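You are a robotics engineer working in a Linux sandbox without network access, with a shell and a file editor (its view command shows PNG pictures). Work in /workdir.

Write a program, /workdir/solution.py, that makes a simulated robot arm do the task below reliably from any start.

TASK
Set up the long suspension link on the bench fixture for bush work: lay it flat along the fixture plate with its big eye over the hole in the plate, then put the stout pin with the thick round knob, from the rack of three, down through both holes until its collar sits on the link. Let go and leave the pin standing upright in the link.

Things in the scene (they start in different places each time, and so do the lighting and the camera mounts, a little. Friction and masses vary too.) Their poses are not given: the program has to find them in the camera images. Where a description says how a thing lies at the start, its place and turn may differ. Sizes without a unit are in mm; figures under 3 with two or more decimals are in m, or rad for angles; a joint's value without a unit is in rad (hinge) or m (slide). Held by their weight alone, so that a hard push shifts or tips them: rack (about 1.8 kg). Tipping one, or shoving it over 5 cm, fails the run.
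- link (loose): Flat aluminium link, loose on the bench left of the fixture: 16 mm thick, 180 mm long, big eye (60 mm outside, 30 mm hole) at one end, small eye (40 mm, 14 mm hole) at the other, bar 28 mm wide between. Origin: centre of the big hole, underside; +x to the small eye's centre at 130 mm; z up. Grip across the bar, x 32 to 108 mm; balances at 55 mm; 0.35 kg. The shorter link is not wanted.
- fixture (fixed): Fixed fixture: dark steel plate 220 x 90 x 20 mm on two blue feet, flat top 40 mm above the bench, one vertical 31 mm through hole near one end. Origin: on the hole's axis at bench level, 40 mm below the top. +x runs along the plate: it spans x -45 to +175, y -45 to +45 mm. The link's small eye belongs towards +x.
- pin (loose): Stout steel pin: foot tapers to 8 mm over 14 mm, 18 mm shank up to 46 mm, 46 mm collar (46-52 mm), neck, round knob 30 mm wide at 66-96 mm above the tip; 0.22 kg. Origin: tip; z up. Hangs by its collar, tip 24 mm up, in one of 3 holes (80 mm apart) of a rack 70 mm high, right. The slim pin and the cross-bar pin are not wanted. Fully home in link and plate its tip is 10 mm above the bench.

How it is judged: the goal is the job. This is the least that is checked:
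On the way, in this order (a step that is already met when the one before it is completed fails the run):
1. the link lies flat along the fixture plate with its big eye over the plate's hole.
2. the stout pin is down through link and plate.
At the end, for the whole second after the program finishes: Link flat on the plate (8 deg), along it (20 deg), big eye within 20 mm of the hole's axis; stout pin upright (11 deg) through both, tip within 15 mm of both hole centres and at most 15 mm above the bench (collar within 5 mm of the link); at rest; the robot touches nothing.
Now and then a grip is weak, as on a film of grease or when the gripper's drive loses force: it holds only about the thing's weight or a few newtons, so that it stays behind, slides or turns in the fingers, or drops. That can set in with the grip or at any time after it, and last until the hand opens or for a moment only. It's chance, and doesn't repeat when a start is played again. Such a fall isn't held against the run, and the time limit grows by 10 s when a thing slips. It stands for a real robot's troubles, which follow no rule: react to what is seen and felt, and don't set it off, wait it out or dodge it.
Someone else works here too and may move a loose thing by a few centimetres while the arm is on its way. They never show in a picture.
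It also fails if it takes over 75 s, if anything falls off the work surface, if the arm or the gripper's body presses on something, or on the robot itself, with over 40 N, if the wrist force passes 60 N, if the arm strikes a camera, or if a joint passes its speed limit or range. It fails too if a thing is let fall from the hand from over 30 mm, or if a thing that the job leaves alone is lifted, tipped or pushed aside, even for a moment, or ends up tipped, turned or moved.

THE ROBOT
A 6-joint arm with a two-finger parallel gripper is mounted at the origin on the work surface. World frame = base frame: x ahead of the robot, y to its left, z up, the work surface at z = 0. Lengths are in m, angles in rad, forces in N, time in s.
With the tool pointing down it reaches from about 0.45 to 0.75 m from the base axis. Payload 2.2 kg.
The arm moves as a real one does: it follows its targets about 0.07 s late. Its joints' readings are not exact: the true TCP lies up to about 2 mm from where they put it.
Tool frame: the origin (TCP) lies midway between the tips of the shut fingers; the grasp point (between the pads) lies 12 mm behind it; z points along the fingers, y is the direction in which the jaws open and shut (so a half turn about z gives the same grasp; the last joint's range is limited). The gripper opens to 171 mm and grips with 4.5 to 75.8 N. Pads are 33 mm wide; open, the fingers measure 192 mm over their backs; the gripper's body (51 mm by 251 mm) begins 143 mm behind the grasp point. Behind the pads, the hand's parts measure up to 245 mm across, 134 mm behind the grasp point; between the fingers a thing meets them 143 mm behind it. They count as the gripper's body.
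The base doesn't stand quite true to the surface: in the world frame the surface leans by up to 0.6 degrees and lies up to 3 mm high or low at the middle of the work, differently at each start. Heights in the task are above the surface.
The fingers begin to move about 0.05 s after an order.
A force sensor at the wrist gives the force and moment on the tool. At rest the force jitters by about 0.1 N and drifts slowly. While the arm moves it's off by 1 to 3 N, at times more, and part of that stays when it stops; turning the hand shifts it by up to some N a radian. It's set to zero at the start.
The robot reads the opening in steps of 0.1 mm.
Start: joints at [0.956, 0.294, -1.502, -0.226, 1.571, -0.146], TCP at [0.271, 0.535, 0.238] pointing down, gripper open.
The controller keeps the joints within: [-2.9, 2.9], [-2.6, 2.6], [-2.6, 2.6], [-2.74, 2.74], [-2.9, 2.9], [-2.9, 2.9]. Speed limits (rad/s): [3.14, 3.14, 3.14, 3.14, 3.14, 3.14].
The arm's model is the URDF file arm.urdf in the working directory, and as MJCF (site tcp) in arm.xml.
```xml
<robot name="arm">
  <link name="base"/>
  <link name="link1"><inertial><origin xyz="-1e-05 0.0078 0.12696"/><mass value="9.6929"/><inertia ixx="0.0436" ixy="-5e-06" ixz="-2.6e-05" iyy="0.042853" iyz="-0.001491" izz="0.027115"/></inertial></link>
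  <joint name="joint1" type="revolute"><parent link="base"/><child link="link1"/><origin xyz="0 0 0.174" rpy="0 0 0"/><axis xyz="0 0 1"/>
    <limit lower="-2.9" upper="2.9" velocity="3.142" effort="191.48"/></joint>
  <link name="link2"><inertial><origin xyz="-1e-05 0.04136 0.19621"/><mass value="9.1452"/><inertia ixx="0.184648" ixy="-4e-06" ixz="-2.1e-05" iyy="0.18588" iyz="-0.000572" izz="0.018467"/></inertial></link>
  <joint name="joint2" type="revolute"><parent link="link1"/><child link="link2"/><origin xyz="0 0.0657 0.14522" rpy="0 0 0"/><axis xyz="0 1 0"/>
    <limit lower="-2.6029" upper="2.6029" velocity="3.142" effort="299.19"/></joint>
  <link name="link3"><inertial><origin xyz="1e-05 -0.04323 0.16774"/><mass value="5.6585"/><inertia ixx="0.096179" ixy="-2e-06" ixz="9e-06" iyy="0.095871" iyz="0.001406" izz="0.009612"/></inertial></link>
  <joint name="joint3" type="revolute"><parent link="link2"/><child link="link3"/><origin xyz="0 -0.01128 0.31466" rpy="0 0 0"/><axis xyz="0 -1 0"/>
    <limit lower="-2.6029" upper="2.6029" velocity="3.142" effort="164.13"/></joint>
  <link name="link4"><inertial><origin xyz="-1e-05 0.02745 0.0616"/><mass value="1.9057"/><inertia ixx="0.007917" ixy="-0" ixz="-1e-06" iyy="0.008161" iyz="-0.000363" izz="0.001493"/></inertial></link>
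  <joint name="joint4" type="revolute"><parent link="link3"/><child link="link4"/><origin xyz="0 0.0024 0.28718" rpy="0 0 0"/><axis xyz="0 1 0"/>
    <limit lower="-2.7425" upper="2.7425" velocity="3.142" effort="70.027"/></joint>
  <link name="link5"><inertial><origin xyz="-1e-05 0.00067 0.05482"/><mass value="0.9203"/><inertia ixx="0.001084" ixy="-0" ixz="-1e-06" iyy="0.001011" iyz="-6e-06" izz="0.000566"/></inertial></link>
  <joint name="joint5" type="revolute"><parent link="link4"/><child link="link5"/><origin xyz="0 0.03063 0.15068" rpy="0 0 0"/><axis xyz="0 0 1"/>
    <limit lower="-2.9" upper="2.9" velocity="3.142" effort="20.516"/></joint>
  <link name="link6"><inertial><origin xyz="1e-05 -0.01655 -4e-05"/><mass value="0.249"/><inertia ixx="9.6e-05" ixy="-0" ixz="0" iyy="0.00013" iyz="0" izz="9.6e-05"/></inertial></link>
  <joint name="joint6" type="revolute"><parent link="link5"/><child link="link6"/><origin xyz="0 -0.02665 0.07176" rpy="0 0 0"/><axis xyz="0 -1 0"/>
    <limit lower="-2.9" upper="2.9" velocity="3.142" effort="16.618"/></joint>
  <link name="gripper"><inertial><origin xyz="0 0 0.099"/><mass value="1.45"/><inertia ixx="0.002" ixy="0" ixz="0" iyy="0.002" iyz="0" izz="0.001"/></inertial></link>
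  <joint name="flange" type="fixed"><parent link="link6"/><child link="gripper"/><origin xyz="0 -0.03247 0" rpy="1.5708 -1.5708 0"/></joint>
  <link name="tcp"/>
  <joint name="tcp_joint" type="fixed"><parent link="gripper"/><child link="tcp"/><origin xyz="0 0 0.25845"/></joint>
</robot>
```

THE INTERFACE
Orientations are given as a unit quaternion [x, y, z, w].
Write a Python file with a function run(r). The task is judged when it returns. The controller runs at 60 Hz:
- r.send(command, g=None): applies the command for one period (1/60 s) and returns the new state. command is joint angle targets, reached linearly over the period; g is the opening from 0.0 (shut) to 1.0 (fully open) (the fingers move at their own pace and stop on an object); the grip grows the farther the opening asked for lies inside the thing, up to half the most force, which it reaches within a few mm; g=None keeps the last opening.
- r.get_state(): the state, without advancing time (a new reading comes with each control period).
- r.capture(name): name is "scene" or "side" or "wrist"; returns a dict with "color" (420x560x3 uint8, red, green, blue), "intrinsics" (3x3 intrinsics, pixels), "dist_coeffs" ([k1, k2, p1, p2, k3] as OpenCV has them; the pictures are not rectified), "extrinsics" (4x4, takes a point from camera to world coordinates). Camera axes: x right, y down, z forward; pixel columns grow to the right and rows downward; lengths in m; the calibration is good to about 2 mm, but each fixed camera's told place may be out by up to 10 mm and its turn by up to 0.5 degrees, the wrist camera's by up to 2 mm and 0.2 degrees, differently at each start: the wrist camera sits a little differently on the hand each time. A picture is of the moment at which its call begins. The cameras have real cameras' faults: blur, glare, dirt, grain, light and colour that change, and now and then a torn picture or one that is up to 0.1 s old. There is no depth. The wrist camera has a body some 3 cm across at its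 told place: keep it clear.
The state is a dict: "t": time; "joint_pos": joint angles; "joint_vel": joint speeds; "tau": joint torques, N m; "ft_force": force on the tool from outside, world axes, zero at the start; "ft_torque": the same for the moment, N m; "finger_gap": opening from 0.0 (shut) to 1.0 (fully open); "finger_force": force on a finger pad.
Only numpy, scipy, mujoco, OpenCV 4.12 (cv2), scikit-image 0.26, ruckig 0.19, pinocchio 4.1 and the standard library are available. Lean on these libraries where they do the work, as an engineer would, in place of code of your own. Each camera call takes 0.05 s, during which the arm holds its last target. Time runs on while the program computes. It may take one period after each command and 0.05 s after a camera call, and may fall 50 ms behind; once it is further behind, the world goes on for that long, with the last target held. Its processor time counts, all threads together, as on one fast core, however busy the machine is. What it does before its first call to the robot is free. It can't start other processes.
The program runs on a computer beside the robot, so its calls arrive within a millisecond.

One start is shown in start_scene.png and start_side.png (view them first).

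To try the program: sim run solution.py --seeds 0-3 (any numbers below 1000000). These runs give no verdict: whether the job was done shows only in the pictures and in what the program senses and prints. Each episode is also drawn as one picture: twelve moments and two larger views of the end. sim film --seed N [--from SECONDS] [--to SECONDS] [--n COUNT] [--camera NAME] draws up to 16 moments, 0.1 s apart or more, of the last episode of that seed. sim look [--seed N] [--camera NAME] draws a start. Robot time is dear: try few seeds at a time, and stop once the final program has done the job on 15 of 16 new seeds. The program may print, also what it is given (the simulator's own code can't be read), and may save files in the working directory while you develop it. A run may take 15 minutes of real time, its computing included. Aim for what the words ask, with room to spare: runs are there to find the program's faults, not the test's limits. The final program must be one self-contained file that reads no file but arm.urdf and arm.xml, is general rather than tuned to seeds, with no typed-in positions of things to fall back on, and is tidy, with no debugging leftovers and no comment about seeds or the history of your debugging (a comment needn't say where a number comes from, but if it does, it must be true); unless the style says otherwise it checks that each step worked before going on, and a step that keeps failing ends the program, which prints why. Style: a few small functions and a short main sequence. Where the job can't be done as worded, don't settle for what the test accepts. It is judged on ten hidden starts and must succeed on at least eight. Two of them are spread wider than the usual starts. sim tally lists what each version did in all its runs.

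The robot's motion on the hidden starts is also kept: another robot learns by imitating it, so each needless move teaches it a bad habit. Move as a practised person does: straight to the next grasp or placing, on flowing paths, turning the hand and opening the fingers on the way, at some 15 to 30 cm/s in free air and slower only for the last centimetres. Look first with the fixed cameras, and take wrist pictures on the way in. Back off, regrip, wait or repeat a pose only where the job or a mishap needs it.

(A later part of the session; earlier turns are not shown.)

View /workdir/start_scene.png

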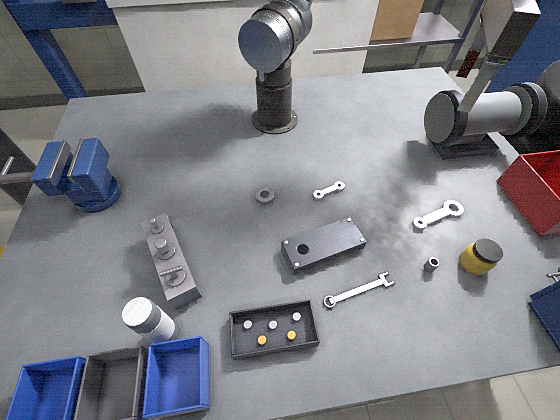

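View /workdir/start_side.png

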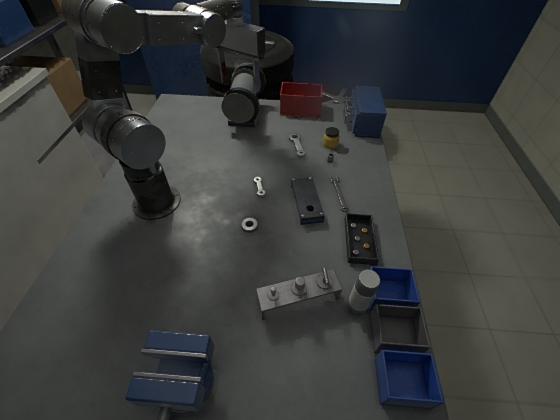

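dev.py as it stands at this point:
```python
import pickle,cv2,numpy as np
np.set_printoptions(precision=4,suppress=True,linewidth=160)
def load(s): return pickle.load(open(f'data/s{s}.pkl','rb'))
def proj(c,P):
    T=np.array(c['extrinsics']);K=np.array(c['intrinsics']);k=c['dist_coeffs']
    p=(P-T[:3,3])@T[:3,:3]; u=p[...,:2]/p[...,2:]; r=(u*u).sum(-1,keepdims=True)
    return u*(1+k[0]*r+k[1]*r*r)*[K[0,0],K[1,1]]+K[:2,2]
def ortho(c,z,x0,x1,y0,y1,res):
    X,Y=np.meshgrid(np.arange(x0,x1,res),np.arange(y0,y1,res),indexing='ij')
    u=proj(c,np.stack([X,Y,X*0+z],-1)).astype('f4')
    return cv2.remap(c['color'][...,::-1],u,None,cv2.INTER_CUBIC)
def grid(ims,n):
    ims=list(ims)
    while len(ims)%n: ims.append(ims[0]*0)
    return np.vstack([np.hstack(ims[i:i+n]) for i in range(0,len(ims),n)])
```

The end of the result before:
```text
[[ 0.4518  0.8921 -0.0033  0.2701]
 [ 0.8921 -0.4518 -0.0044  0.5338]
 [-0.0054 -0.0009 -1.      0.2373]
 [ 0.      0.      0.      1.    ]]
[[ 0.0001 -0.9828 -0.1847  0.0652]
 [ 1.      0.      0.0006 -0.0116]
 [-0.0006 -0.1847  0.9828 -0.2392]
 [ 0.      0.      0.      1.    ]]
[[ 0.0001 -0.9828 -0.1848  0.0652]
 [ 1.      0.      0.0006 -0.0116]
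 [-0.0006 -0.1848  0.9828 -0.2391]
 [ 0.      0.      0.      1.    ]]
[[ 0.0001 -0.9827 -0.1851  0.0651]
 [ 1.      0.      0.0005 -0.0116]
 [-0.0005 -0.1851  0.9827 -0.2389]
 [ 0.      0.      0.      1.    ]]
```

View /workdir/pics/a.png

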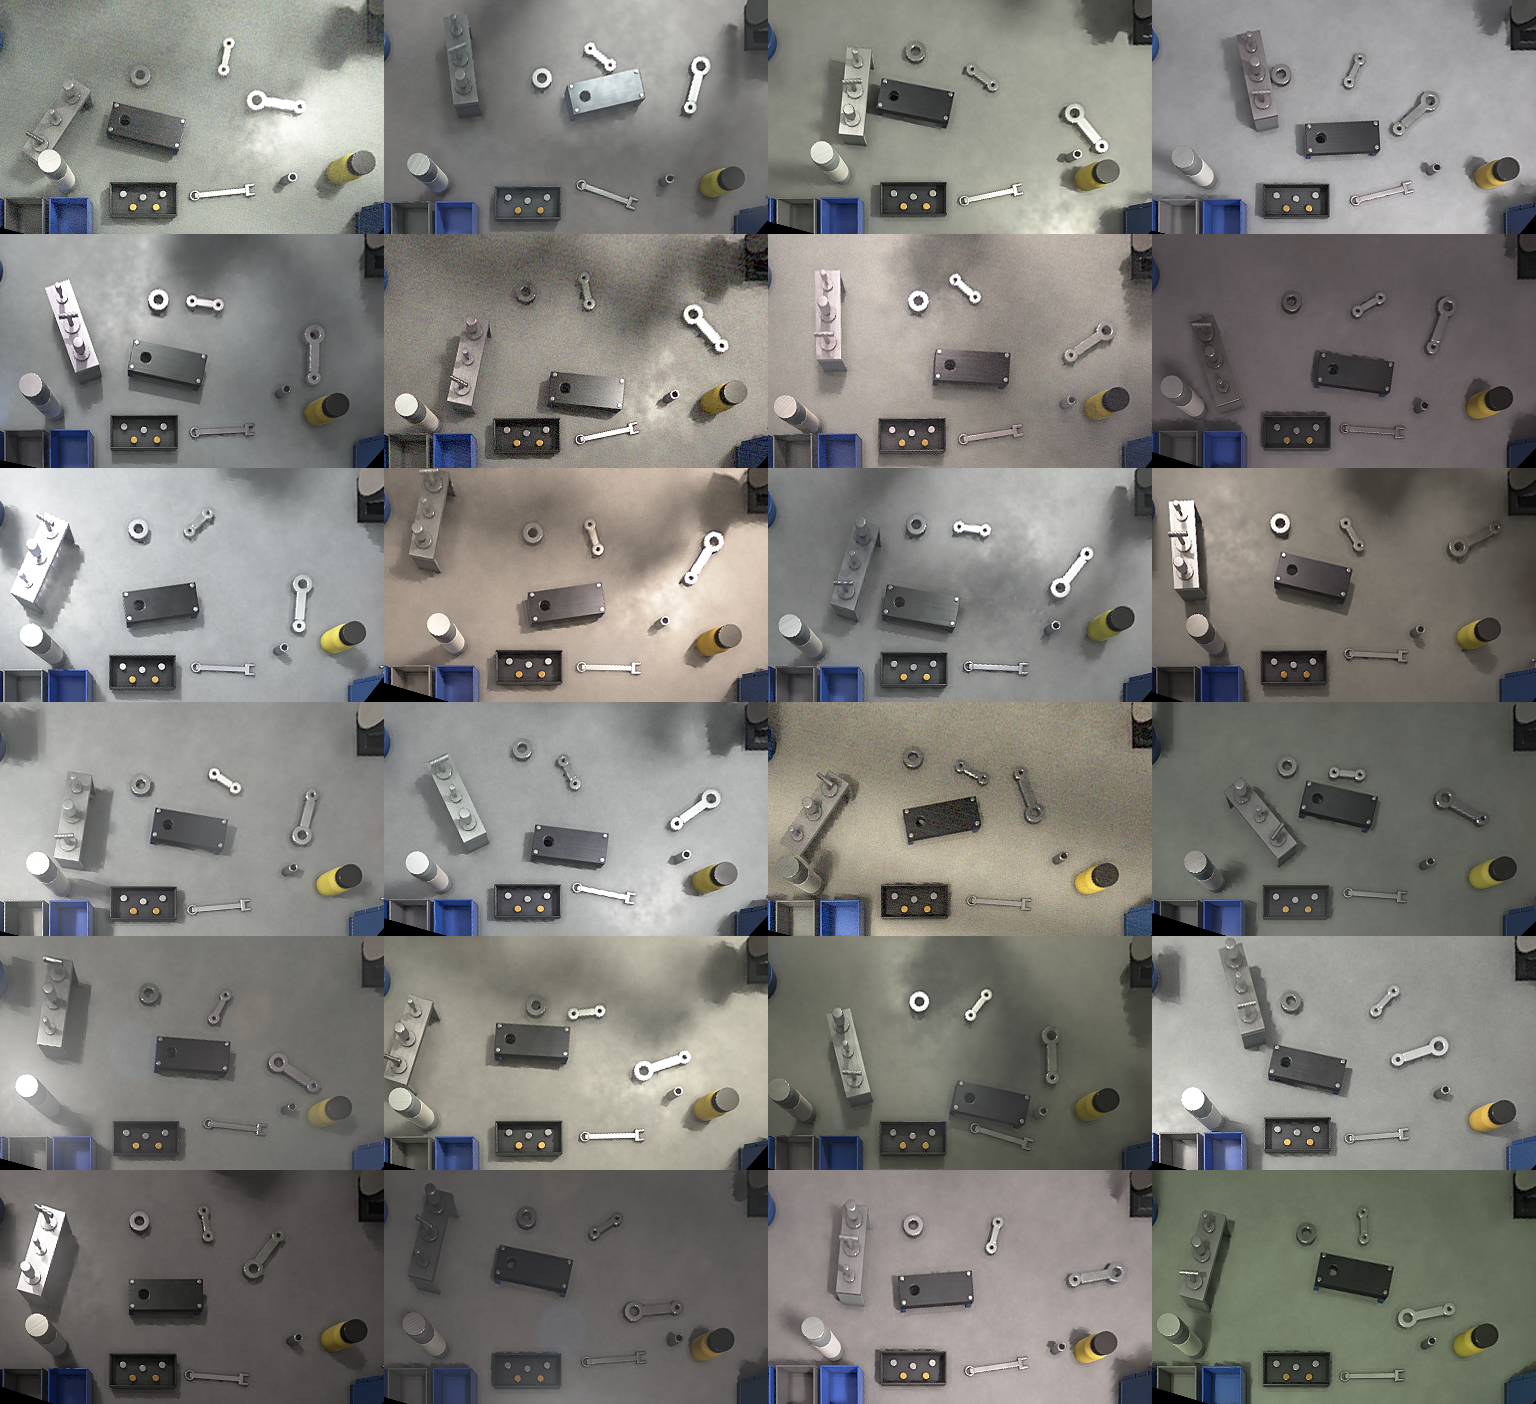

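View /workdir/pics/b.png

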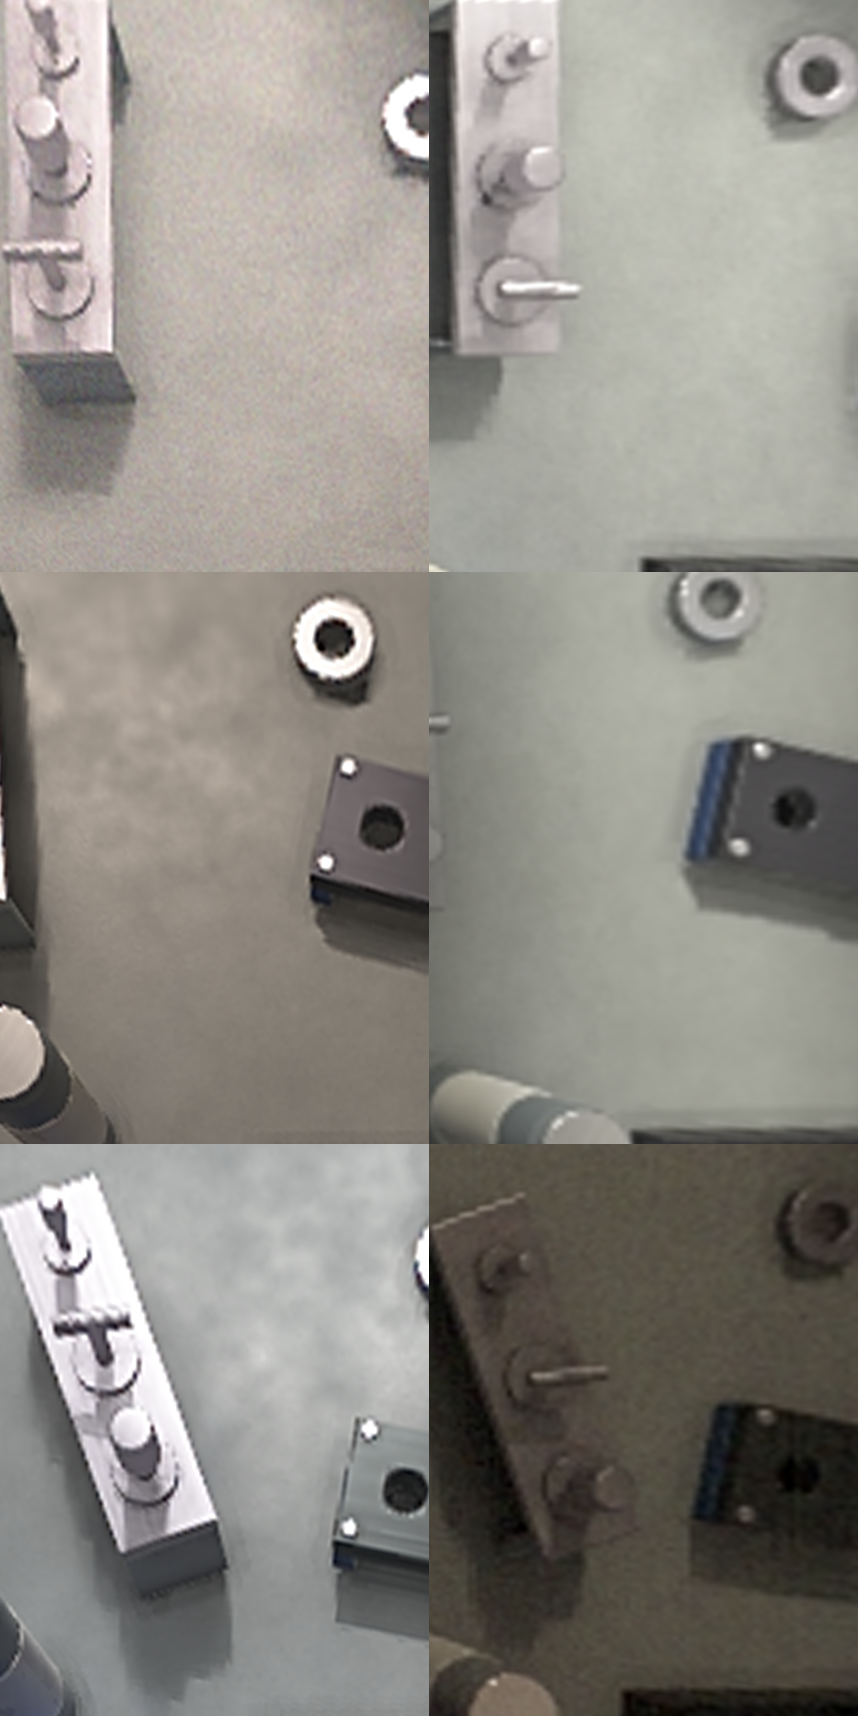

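```bash
cd /workdir; cat > vis.py <<'E'
import cv2
import numpy as np
from scipy.optimize import least_squares
from scipy.spatial.transform import Rotation

cv2.setNumThreads(1)
UP = np.array([0.0, 0.0, 1.0])

def pose(xyz, yaw=0.0, pitch=0.0):
    T = np.eye(4)
    T[:3, :3] = Rotation.from_euler("ZY", [yaw, pitch]).as_matrix()
    T[:3, 3] = xyz
    return T

def at(T, points=(0, 0, 0)):
    return np.asarray(points, float) @ T[:3, :3].T + T[:3, 3]

def heading(T):
    return np.arctan2(T[1, 0], T[0, 0])

def arc(x, y, z, radius, n, start=0.0, span=2 * np.pi):
    a = start + span * (np.arange(n) + 0.5) / n
    return np.c_[x + radius * np.cos(a), y + radius * np.sin(a), z + 0 * a, -np.sin(a), np.cos(a), 0 * a]

def line(a, b, n):
    a, d = np.array(a), np.subtract(b, a)
    return np.c_[a + np.outer((np.arange(n) + 0.5) / n, d), np.tile(d / np.linalg.norm(d), (n, 1))]

def rectangle(x0, x1, y, z):
    return np.vstack([line((x0, s, z), (x1, s, z), 24) for s in (-y, y)]
                     + [line((x, -y, z), (x, y, z), 12) for x in (x0, x1)])

LINK = np.vstack([arc(0, 0, .016, .030, 30, .5, 2 * np.pi - 1), arc(0, 0, .016, .015, 24),
                  arc(.13, 0, .016, .020, 20, -2.35, 4.7), arc(.13, 0, .016, .007, 10),
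                  line((.03, .014, .016), (.112, .014, .016), 14), line((.03, -.014, .016), (.112, -.014, .016), 14)])
PLATE = np.vstack([rectangle(-.045, .175, .045, .04), arc(0, 0, .04, .0155, 28)])
RACK = np.vstack([rectangle(-.125, .125, .035, .07)])

class View:
    def __init__(self, shot):
        self.K, self.dist, self.T = (np.array(shot[k], float) for k in ("intrinsics", "dist_coeffs", "extrinsics"))
        grey = cv2.cvtColor(np.asarray(shot["color"]), cv2.COLOR_RGB2GRAY).astype(np.float32)
        self.grey = cv2.GaussianBlur(np.sqrt(grey + 4), (0, 0), 0.7)
        self.color = shot["color"]

    def project(self, points):
        p = (points - at(self.T)) @ self.T[:3, :3]
        x, y = p[..., 0] / p[..., 2], p[..., 1] / p[..., 2]
        r2 = x * x + y * y
        s = 1 + r2 * (self.dist[0] + r2 * self.dist[1])
        return np.stack([x * s * self.K[0, 0] + self.K[0, 2], y * s * self.K[1, 1] + self.K[1, 2]], -1)

def sample(image, pixels):
    return cv2.remap(image, pixels.astype(np.float32), None, cv2.INTER_LINEAR, borderMode=cv2.BORDER_REPLICATE)

def edge_field(grey):
    gx, gy = cv2.Scharr(grey, -1, 1, 0), cv2.Scharr(grey, -1, 0, 1)
    power = gx * gx + gy * gy
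    power += 12 * np.median(power[::4, ::4]) + 0.5
    return cv2.merge([(gx * gx - gy * gy) / power, 2 * gx * gy / power])

def sweep(view, edges, centre, reach, yaws, step):
    z = edges[:, 2].mean()
    half = int(np.linalg.norm(edges[:, :2], axis=1).max() / step) + 2
    nx, ny = (np.broadcast_to(reach, 2) / step).astype(int) + half
    x, y = np.meshgrid(np.arange(-nx, nx + 1) * step, np.arange(-ny, ny + 1) * step)
    field = edge_field(sample(view.grey, view.project(centre + np.dstack([x, y, 0 * x + z]))))
    maps = []
    for yaw in yaws:
        cell = np.rint(at(pose(0, yaw), edges[:, :3]) / step).astype(int) + half
        a = 2 * (np.arctan2(edges[:, 4], edges[:, 3]) + yaw)
        stamp = np.zeros((2 * half + 1, 2 * half + 1, 2), np.float32)
        np.add.at(stamp, (cell[:, 1], cell[:, 0]), -np.c_[np.cos(a), np.sin(a)] / len(a))
        maps.append(cv2.matchTemplate(field, stamp, cv2.TM_CCORR))
    return np.array(maps)
E
cat > t1.py <<'E'
from dev import *; from vis import *; import time
ims=[]
for s in range(24):
    D=load(s); V=[View(D[n][0]) for n in ('scene','side')]
    im=D['scene'][0]['color'][...,::-1].copy(); out=f'{s}'
    for name,e,c,re,yaws in (('plate',PLATE,[.55,0,0],(.3,.35),np.arange(0,360,6)),('link',LINK,[.55,.3,0],(.3,.35),np.arange(0,360,6)),('rack',RACK,[.5,-.3,0],(.3,.3),np.arange(0,180,4))):
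        t=time.process_time(); st=.004; yaws=np.radians(yaws)
        M=[sweep(v,e,np.array(c),re,yaws,st) for v in V]
        S=M[0]+np.array([cv2.dilate(m,np.ones((9,9))) for m in M[1]])
        k,j,i=np.unravel_index(S.argmax(),S.shape)
        p=np.array(c)+[(i-S.shape[2]//2)*st,(j-S.shape[1]//2)*st,0]
        b=S.max(); a0=M[0][k,j,i]; S[:,max(j-8,0):j+9,max(i-8,0):i+9]=0
        out+=f' | {name} {p[:2]} {np.degrees(yaws[k]):.0f} {a0:.2f} {b:.2f}/{S.max():.2f} {time.process_time()-t:.2f}s'
        for u in V[0].project(at(pose(p,yaws[k]),e[:,:3])): im[int(np.clip(round(u[1]),0,419)),int(np.clip(round(u[0]),0,559))]=(0,0,255)
    print(out); ims.append(im[130:330,80:480])
cv2.imwrite('pics/a.png',grid(ims,4))
E
python3 t1.py
```

View /workdir/pics/a.png

```text
0 | plate [ 0.566 -0.176] 78 0.75 1.42/1.06 0.51s | link [0.494 0.228] 84 0.80 1.64/1.07 0.43s | rack [ 0.584 -0.372] 144 0.40 1.13/0.80 0.27s
1 | plate [0.494 0.052] 102 0.80 1.60/1.12 0.45s | link [0.386 0.408] 348 0.87 1.34/1.14 0.42s | rack [ 0.412 -0.312] 8 0.69 1.49/0.97 0.29s
2 | plate [ 0.49  -0.172] 78 0.87 1.56/1.15 0.47s | link [0.534 0.376] 42 0.89 1.73/1.21 0.41s | rack [ 0.5   -0.284] 176 0.82 1.66/1.07 0.30s
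3 | plate [ 0.618 -0.044] 90 0.78 1.47/1.19 0.48s | link [0.494 0.296] 312 0.71 1.38/1.14 0.40s | rack [ 0.452 -0.232] 12 0.75 1.25/0.94 0.28s
4 | plate [ 0.574 -0.112] 78 0.80 1.58/1.11 0.46s | link [0.49 0.4 ] 0 0.82 1.10/0.78 0.40s | rack [ 0.504 -0.324] 20 0.90 1.36/0.97 0.28s
5 | plate [ 0.666 -0.012] 84 0.66 1.36/1.12 0.45s | link [0.426 0.388] 42 0.90 1.51/0.90 0.39s | rack [ 0.6   -0.292] 168 0.64 1.33/0.85 0.28s
6 | plate [ 0.594 -0.004] 84 0.72 1.37/1.09 0.45s | link [0.478 0.472] 306 0.69 1.19/1.00 0.40s | rack [ 0.472 -0.36 ] 0 0.69 1.37/0.87 0.31s
7 | plate [ 0.61  -0.008] 84 0.71 1.51/1.20 0.48s | link [0.406 0.344] 342 0.78 1.44/1.11 0.39s | rack [ 0.6   -0.352] 20 0.59 1.26/0.87 0.28s
8 | plate [ 0.614 -0.136] 96 0.81 1.60/1.17 0.45s | link [0.538 0.368] 354 0.89 1.68/1.23 0.40s | rack [ 0.492 -0.416] 156 0.69 1.43/1.03 0.28s
9 | plate [ 0.614 -0.068] 96 0.72 1.48/1.05 0.45s | link [0.406 0.448] 330 0.80 1.68/1.19 0.38s | rack [ 0.368 -0.4  ] 168 0.64 1.49/1.12 0.28s
10 | plate [ 0.606 -0.156] 78 0.68 1.36/1.09 0.47s | link [0.55 0.34] 144 0.89 1.39/0.89 0.40s | rack [ 0.516 -0.284] 164 0.56 1.34/0.85 0.28s
11 | plate [ 0.51  -0.132] 78 0.90 1.55/1.05 0.46s | link [0.426 0.38 ] 120 0.60 1.18/0.85 0.41s | rack [ 0.456 -0.44 ] 4 0.91 1.37/0.85 0.28s
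12 | plate [ 0.57  -0.052] 78 0.73 1.42/1.11 0.47s | link [0.59  0.364] 168 0.69 1.20/0.92 0.40s | rack [ 0.564 -0.32 ] 172 0.69 1.49/1.05 0.30s
13 | plate [ 0.622 -0.06 ] 84 0.84 1.52/1.17 0.46s | link [0.478 0.444] 306 0.89 1.83/1.35 0.38s | rack [ 0.516 -0.324] 24 0.74 1.58/1.12 0.27s
14 | plate [ 0.566 -0.096] 102 0.65 1.42/1.07 0.47s | link [0.534 0.248] 198 0.46 1.01/0.85 0.42s | rack [ 0.56 -0.4 ] 148 0.43 1.10/0.83 0.29s
15 | plate [ 0.494 -0.056] 78 0.89 1.59/1.24 0.49s | link [0.474 0.34 ] 60 0.66 1.13/0.97 0.44s | rack [ 0.568 -0.224] 40 0.74 1.46/0.91 0.30s
16 | plate [ 0.554 -0.04 ] 84 0.64 1.38/1.13 0.49s | link [0.566 0.292] 54 0.70 1.25/1.06 0.39s | rack [ 0.428 -0.372] 172 0.70 1.34/0.94 0.28s
17 | plate [ 0.51  -0.172] 84 0.77 1.38/1.13 0.46s | link [0.594 0.236] 108 0.92 1.81/1.07 0.40s | rack [ 0.536 -0.464] 164 0.59 1.26/0.82 0.29s
18 | plate [0.69  0.048] 78 0.73 1.44/1.04 0.47s | link [0.486 0.308] 0 0.75 1.29/0.95 0.40s | rack [ 0.572 -0.304] 12 0.73 1.22/0.81 0.28s
19 | plate [ 0.582 -0.148] 78 0.83 1.62/1.23 0.45s | link [0.522 0.316] 288 0.95 1.69/1.34 0.39s | rack [ 0.392 -0.276] 16 0.64 1.14/0.87 0.28s
20 | plate [ 0.574 -0.12 ] 90 0.85 1.69/1.18 0.46s | link [0.486 0.216] 144 0.75 1.36/0.87 0.45s | rack [ 0.468 -0.412] 164 0.88 1.58/0.97 0.30s
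21 | plate [ 0.486 -0.168] 78 0.75 1.46/1.19 0.48s | link [0.614 0.204] 96 0.66 1.22/0.91 0.42s | rack [ 0.424 -0.396] 168 0.60 1.24/0.84 0.29s
22 | plate [ 0.566 -0.112] 96 0.81 1.57/1.24 0.48s | link [0.494 0.508] 282 0.58 1.21/1.17 0.40s | rack [ 0.464 -0.292] 176 0.70 1.50/1.15 0.30s
23 | plate [ 0.506 -0.012] 78 0.77 1.60/1.21 0.51s | link [0.634 0.224] 102 0.88 1.64/1.12 0.40s | rack [ 0.48  -0.388] 164 0.66 1.42/0.93 0.29s
```

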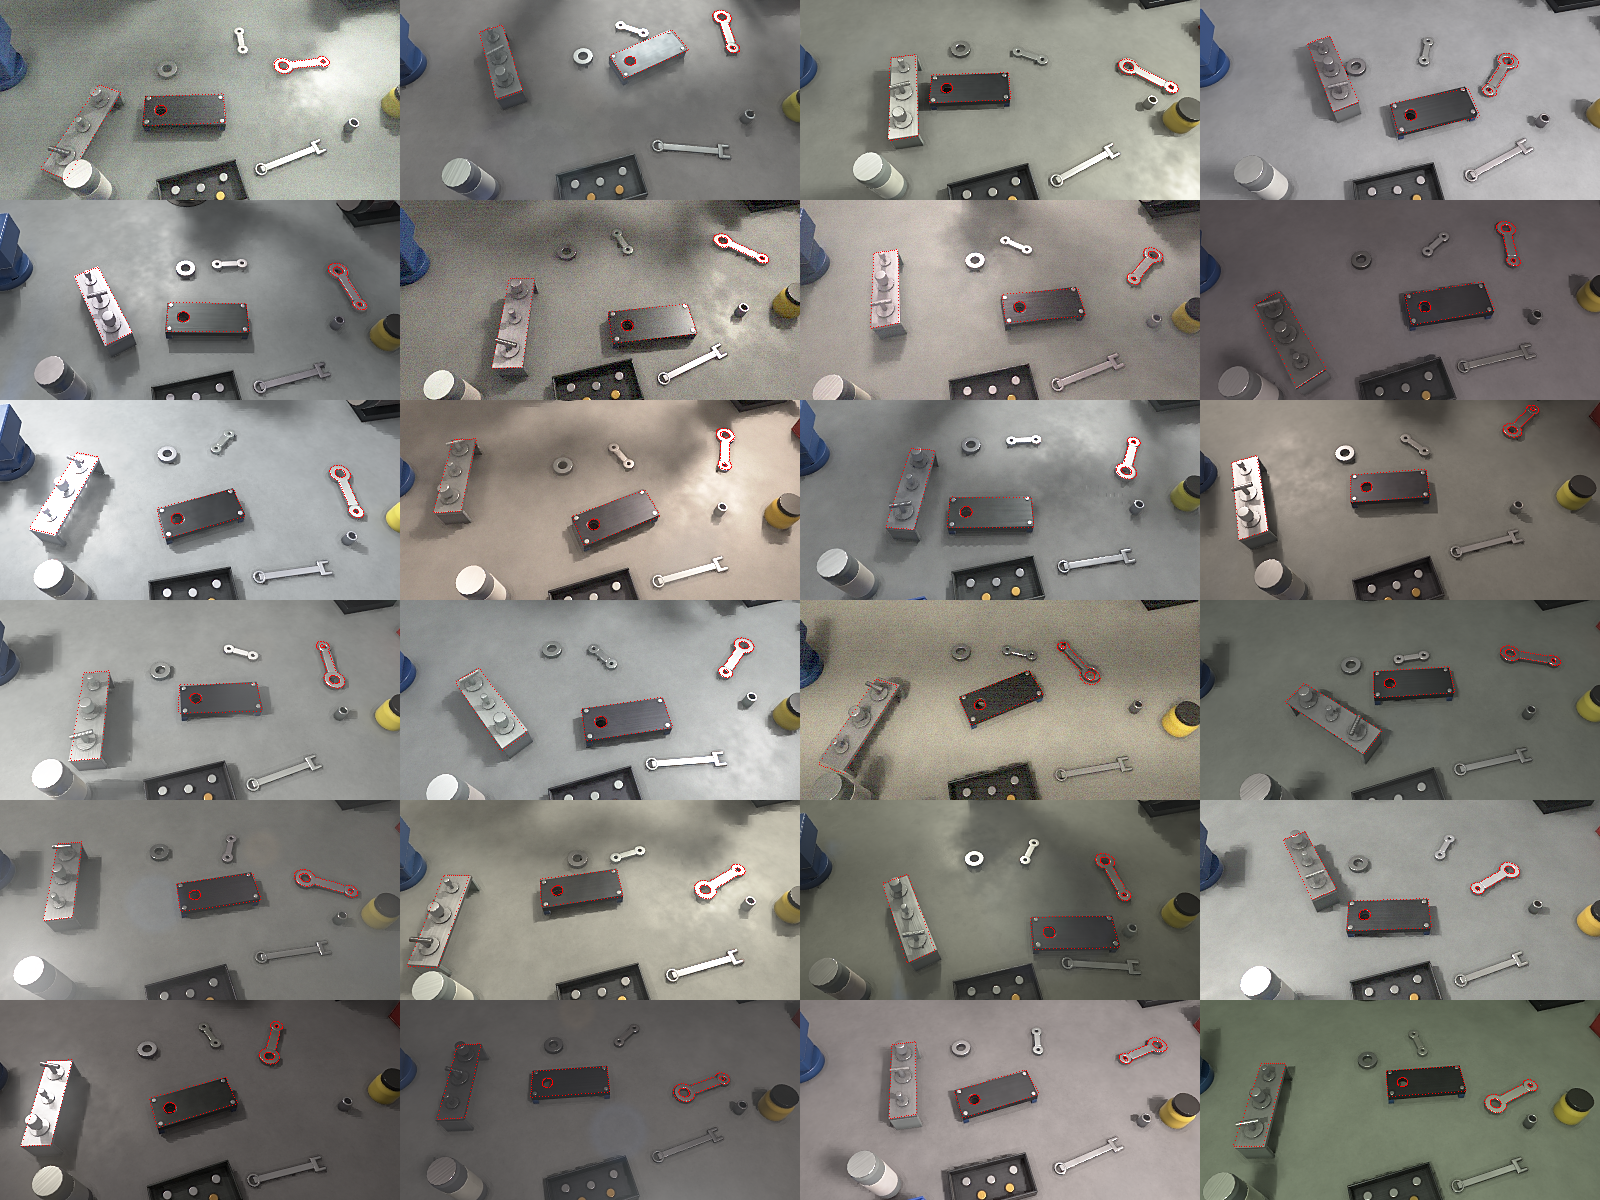

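```bash
cd /workdir; cat > mot.py <<'E'
import mujoco
DT=1/60
class Arm:
    def __init__(self, r):
        self.r=r; self.state=r.get_state()
        self.model=mujoco.MjModel.from_xml_path("arm.xml"); self.data=mujoco.MjData(self.model)
        self.q=np.array(self.state["joint_pos"]); T=self.fk(self.q)
        self.lead=np.r_[at(T),heading(T),0.]; self.trail=np.tile(self.lead,(24,1)); self.w=np.hanning(26)[1:-1]; self.w/=self.w.sum()
        self.path=[]; self.g=1.
    def fk(self,q):
        self.data.qpos[:]=q; mujoco.mj_kinematics(self.model,self.data); mujoco.mj_comPos(self.model,self.data)
        T=np.eye(4); T[:3,:3]=self.data.site_xmat[0].reshape(3,3); T[:3,3]=self.data.site_xpos[0]; return T
    def ik(self,p,q):
        G=pose(p[:3],p[3],p[4])@np.diag([1,-1,-1,1]); J=np.zeros((6,6))
        for _ in range(2):
            T=self.fk(q); mujoco.mj_jacSite(self.model,self.data,J[:3],J[3:],0)
            e=np.r_[at(G)-at(T),Rotation.from_matrix(G[:3,:3]@T[:3,:3].T).as_rotvec()]
            q=q+np.linalg.solve(J.T@J+1e-5*np.eye(6),J.T@e)
        return q
    def step(self):
        if self.path:
            p,v=self.path[0]; d=p-self.lead; t=max(np.linalg.norm(d[:3])/v,abs(d[3])/1.5)
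            if t<=DT: self.lead=p; self.path.pop(0)
            else: self.lead=self.lead+d*DT/t
        self.trail=np.vstack([self.trail[1:],self.lead]); self.cmd=self.w@self.trail
        self.q=self.ik(self.cmd,self.q); self.state=self.r.send(self.q,self.g)
import pickle
def run(r):
    S=[r.capture(n) for n in ('scene','side')]; V=[View(s) for s in S]; P={}
    for name,e,c,re,yaws in (('plate',PLATE,[.55,0,0],(.3,.35),np.arange(0,360,6)),('link',LINK,[.55,.3,0],(.3,.35),np.arange(0,360,6)),('rack',RACK,[.5,-.3,0],(.3,.3),np.arange(-90,90,4))):
        st=.004; yaws=np.radians(yaws)
        M=[sweep(v,e,np.array(c),re,yaws,st) for v in V]
        A=M[0]+np.array([cv2.dilate(m,np.ones((9,9))) for m in M[1]])
        k,j,i=np.unravel_index(A.argmax(),A.shape)
        P[name]=pose(np.array(c)+[(i-A.shape[2]//2)*st,(j-A.shape[1]//2)*st,0],yaws[k])
    a=Arm(r); print(a.state['t']); a.g=.45; shots=[]; log=[]
    def go(path,tag):
        a.path=[(np.r_[p,y,0],v) for p,y,v in path]; n=0
        while a.path or np.ptp(a.trail,axis=0).max()>0:
            a.step(); n+=1; log.append((a.cmd,at(a.fk(a.state['joint_pos'])),a.state))
            if n%20==0:
                s=r.get_state(); shots.append((tag,s,a.fk(s['joint_pos']),r.capture('wrist')))
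        for _ in range(10): a.step(); log.append((a.cmd,at(a.fk(a.state['joint_pos'])),a.state))
        s=r.get_state(); shots.append((tag+'_end',s,a.fk(s['joint_pos']),r.capture('wrist')))
        print(tag,log[-1][1]-log[-1][0][:3],s['ft_force'])
    L=at(P['link'],(.055,0,0)); y=(heading(P['link'])-1.3+np.pi/2)%np.pi-np.pi/2+1.3
    go([(L+UP*.2,y,.25),(L+UP*.05,y,.15)],'link')
    F=at(P['plate'],(.055,0,0)); y2=heading(P['plate'])
    go([(L+UP*.1,y,.25),(F+UP*.1,y2,.25)],'plate')
    R=at(P['rack']);
    go([(F+UP*.2,y2,.25),(R+UP*.2,heading(P['rack'])+.5,.25),(R+UP*.16,heading(P['rack'])+.5,.15)],'rack')
    k=int(abs(S[0]['extrinsics'][0][3])*1e7)%100000
    pickle.dump((P,shots,log),open(f'data/fly_{k}.pkl','wb')); print('KEY',k)
E
cat vis.py mot.py > fly.py; time sim run fly.py --seeds 0-1
python3 - <<'E'
from dev import *
P,shots,log=pickle.load(open('data/fly_15463.pkl','rb'))
for tag,s,T,c in shots: print(tag,round(s['t'],2),T[:3,3],(np.linalg.inv(T)@c['extrinsics'])[:3,3],s['ft_force'],s['finger_gap'])
cv2.imwrite('pics/a.png',grid([c['color'][...,::-1] for i,(t,s,T,c) in enumerate(shots) if i%2 or 'end' in t][-12:],3))
E
ls pics
```

View /workdir/pics/a.png

```text
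seed 0: ran (11.38 s, 1.27 s of it while the program computed)
  peaks (forces smoothed over 0.04 s; joint_speed as a share of its limit): {'wrist_N': 6.05, 'joint_speed': 0.36}
  printed:
    1.3667
    link [0.00073626 0.0003875  0.0009529 ] [-1.43017435 -0.00635402  0.12497113]
    plate [ 3.26661492e-05  7.52673363e-04 -1.23094783e-04] [-0.9230155  -0.06736418 -0.07016983]
    rack [1.73513305e-04 1.93277730e-04 2.70746937e-05] [ 2.14284842 -2.46189527 -0.60430565]
    KEY 96334
seed 1: ran (11.07 s, 1.12 s of it while the program computed)
  peaks (forces smoothed over 0.04 s; joint_speed as a share of its limit): {'wrist_N': 6.3, 'joint_speed': 0.62}
  printed:
    1.225
    link [0.00038024 0.00011199 0.00027364] [-2.85805208  0.18096967 -0.31361166]
    plate [8.52172113e-04 7.07621238e-05 1.68691257e-03] [0.70309358 1.24142284 0.01294966]
    rack [4.17543424e-04 4.20846478e-04 7.58034933e-05] [-0.62433459 -0.47423005  0.31435186]
    KEY 15463
seed 0 drawn, picture: /workdir/pics/film_28_0.png
seed 1 drawn, picture: /workdir/pics/film_28_1.png
2 run
link 1.56 [0.2838 0.522  0.2288] [ 0.0652 -0.0116 -0.2392] [-1.8941  1.5661  1.4064] 0.8219460973048652
link 1.94 [0.3474 0.4697 0.2158] [ 0.0652 -0.0116 -0.2392] [ 1.0506  1.1528 -0.7249] 0.5385719285964299
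link 2.33 [0.4117 0.4183 0.2045] [ 0.0488 -0.0306 -0.2421] [-1.1071 -0.3035  0.7733] 0.4500175008750438
link 2.71 [0.4402 0.3957 0.1711] [ 0.0652 -0.0116 -0.2392] [-2.1459 -1.1518  0.2786] 0.4500175008750438
link 3.09 [0.4399 0.3959 0.1211] [ 0.0652 -0.0116 -0.2392] [-2.93    0.1431 -1.2841] 0.4500175008750438
link 3.48 [0.4404 0.3964 0.0718] [ 0.0652 -0.0116 -0.2392] [-2.2216  0.2064 -0.3152] 0.4500175008750438
link_end 3.96 [0.4402 0.3967 0.0503] [ 0.0652 -0.0116 -0.2392] [-2.8581  0.181  -0.3136] 0.4500175008750438
plate 4.34 [0.4369 0.3945 0.0656] [ 0.0652 -0.0116 -0.2392] [-2.3672 -0.3496 -1.5632] 0.4500175008750438
plate 4.72 [0.4462 0.3567 0.1021] [ 0.0652 -0.0116 -0.2392] [-1.5223 -0.5554  0.7567] 0.4500175008750438
plate 5.11 [0.4568 0.2826 0.1012] [ 0.0652 -0.0116 -0.2392] [-0.5881 -0.2968  0.0346] 0.4500175008750438
plate 5.49 [0.4678 0.2096 0.1016] [ 0.0652 -0.0116 -0.2392] [0.4599 0.1847 0.0712] 0.4500175008750438
plate 5.88 [0.4788 0.1367 0.1018] [ 0.0652 -0.0116 -0.2392] [0.6113 0.6707 0.1069] 0.4500175008750438
plate_end 6.36 [0.4834 0.1059 0.1017] [ 0.0652 -0.0116 -0.2392] [0.7031 1.2414 0.0129] 0.4500175008750438
rack 6.74 [0.4785 0.1057 0.1151] [ 0.0652 -0.0116 -0.2392] [ 0.7216  0.0507 -1.4452] 0.4500175008750438
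rack 7.12 [0.483  0.0988 0.1957] [ 0.069  -0.011  -0.2322] [0.8508 4.6108 3.6981] 0.4500175008750438
rack 7.51 [0.4678 0.023  0.1991] [ 0.0652 -0.0116 -0.2392] [ 0.5027 -0.0916  0.7621] 0.4500175008750438
rack 7.89 [ 0.4543 -0.0589  0.1994] [ 0.0651 -0.0116 -0.2392] [ 0.2497  1.2417 -0.4307] 0.4500175008750438
rack 8.28 [ 0.4397 -0.1402  0.1989] [ 0.0746 -0.0167 -0.2392] [-0.6269  0.7721  0.3704] 0.4500175008750438
rack 8.66 [ 0.4265 -0.222   0.1989] [ 0.0736 -0.0189 -0.2393] [-1.2626  0.5877 -0.8102] 0.4500175008750438
rack 9.04 [ 0.4145 -0.3001  0.197 ] [ 0.0754 -0.0246 -0.2414] [-0.6715 -2.3992  0.4897] 0.4500175008750438
rack 9.43 [ 0.4112 -0.3091  0.1596] [ 0.0652 -0.0116 -0.2392] [-1.2873  0.1135 -2.0661] 0.4500175008750438
rack_end 9.72 [ 0.4124 -0.3116  0.1601] [ 0.0652 -0.0116 -0.2392] [-0.6243 -0.4742  0.3144] 0.4500175008750438
a.png
b.png
film_28_0.png
film_28_1.png
m_scene.png
m_side.png
m_wrist.png

real	0m22.007s
user	0m0.032s
sys	0m0.000s
```

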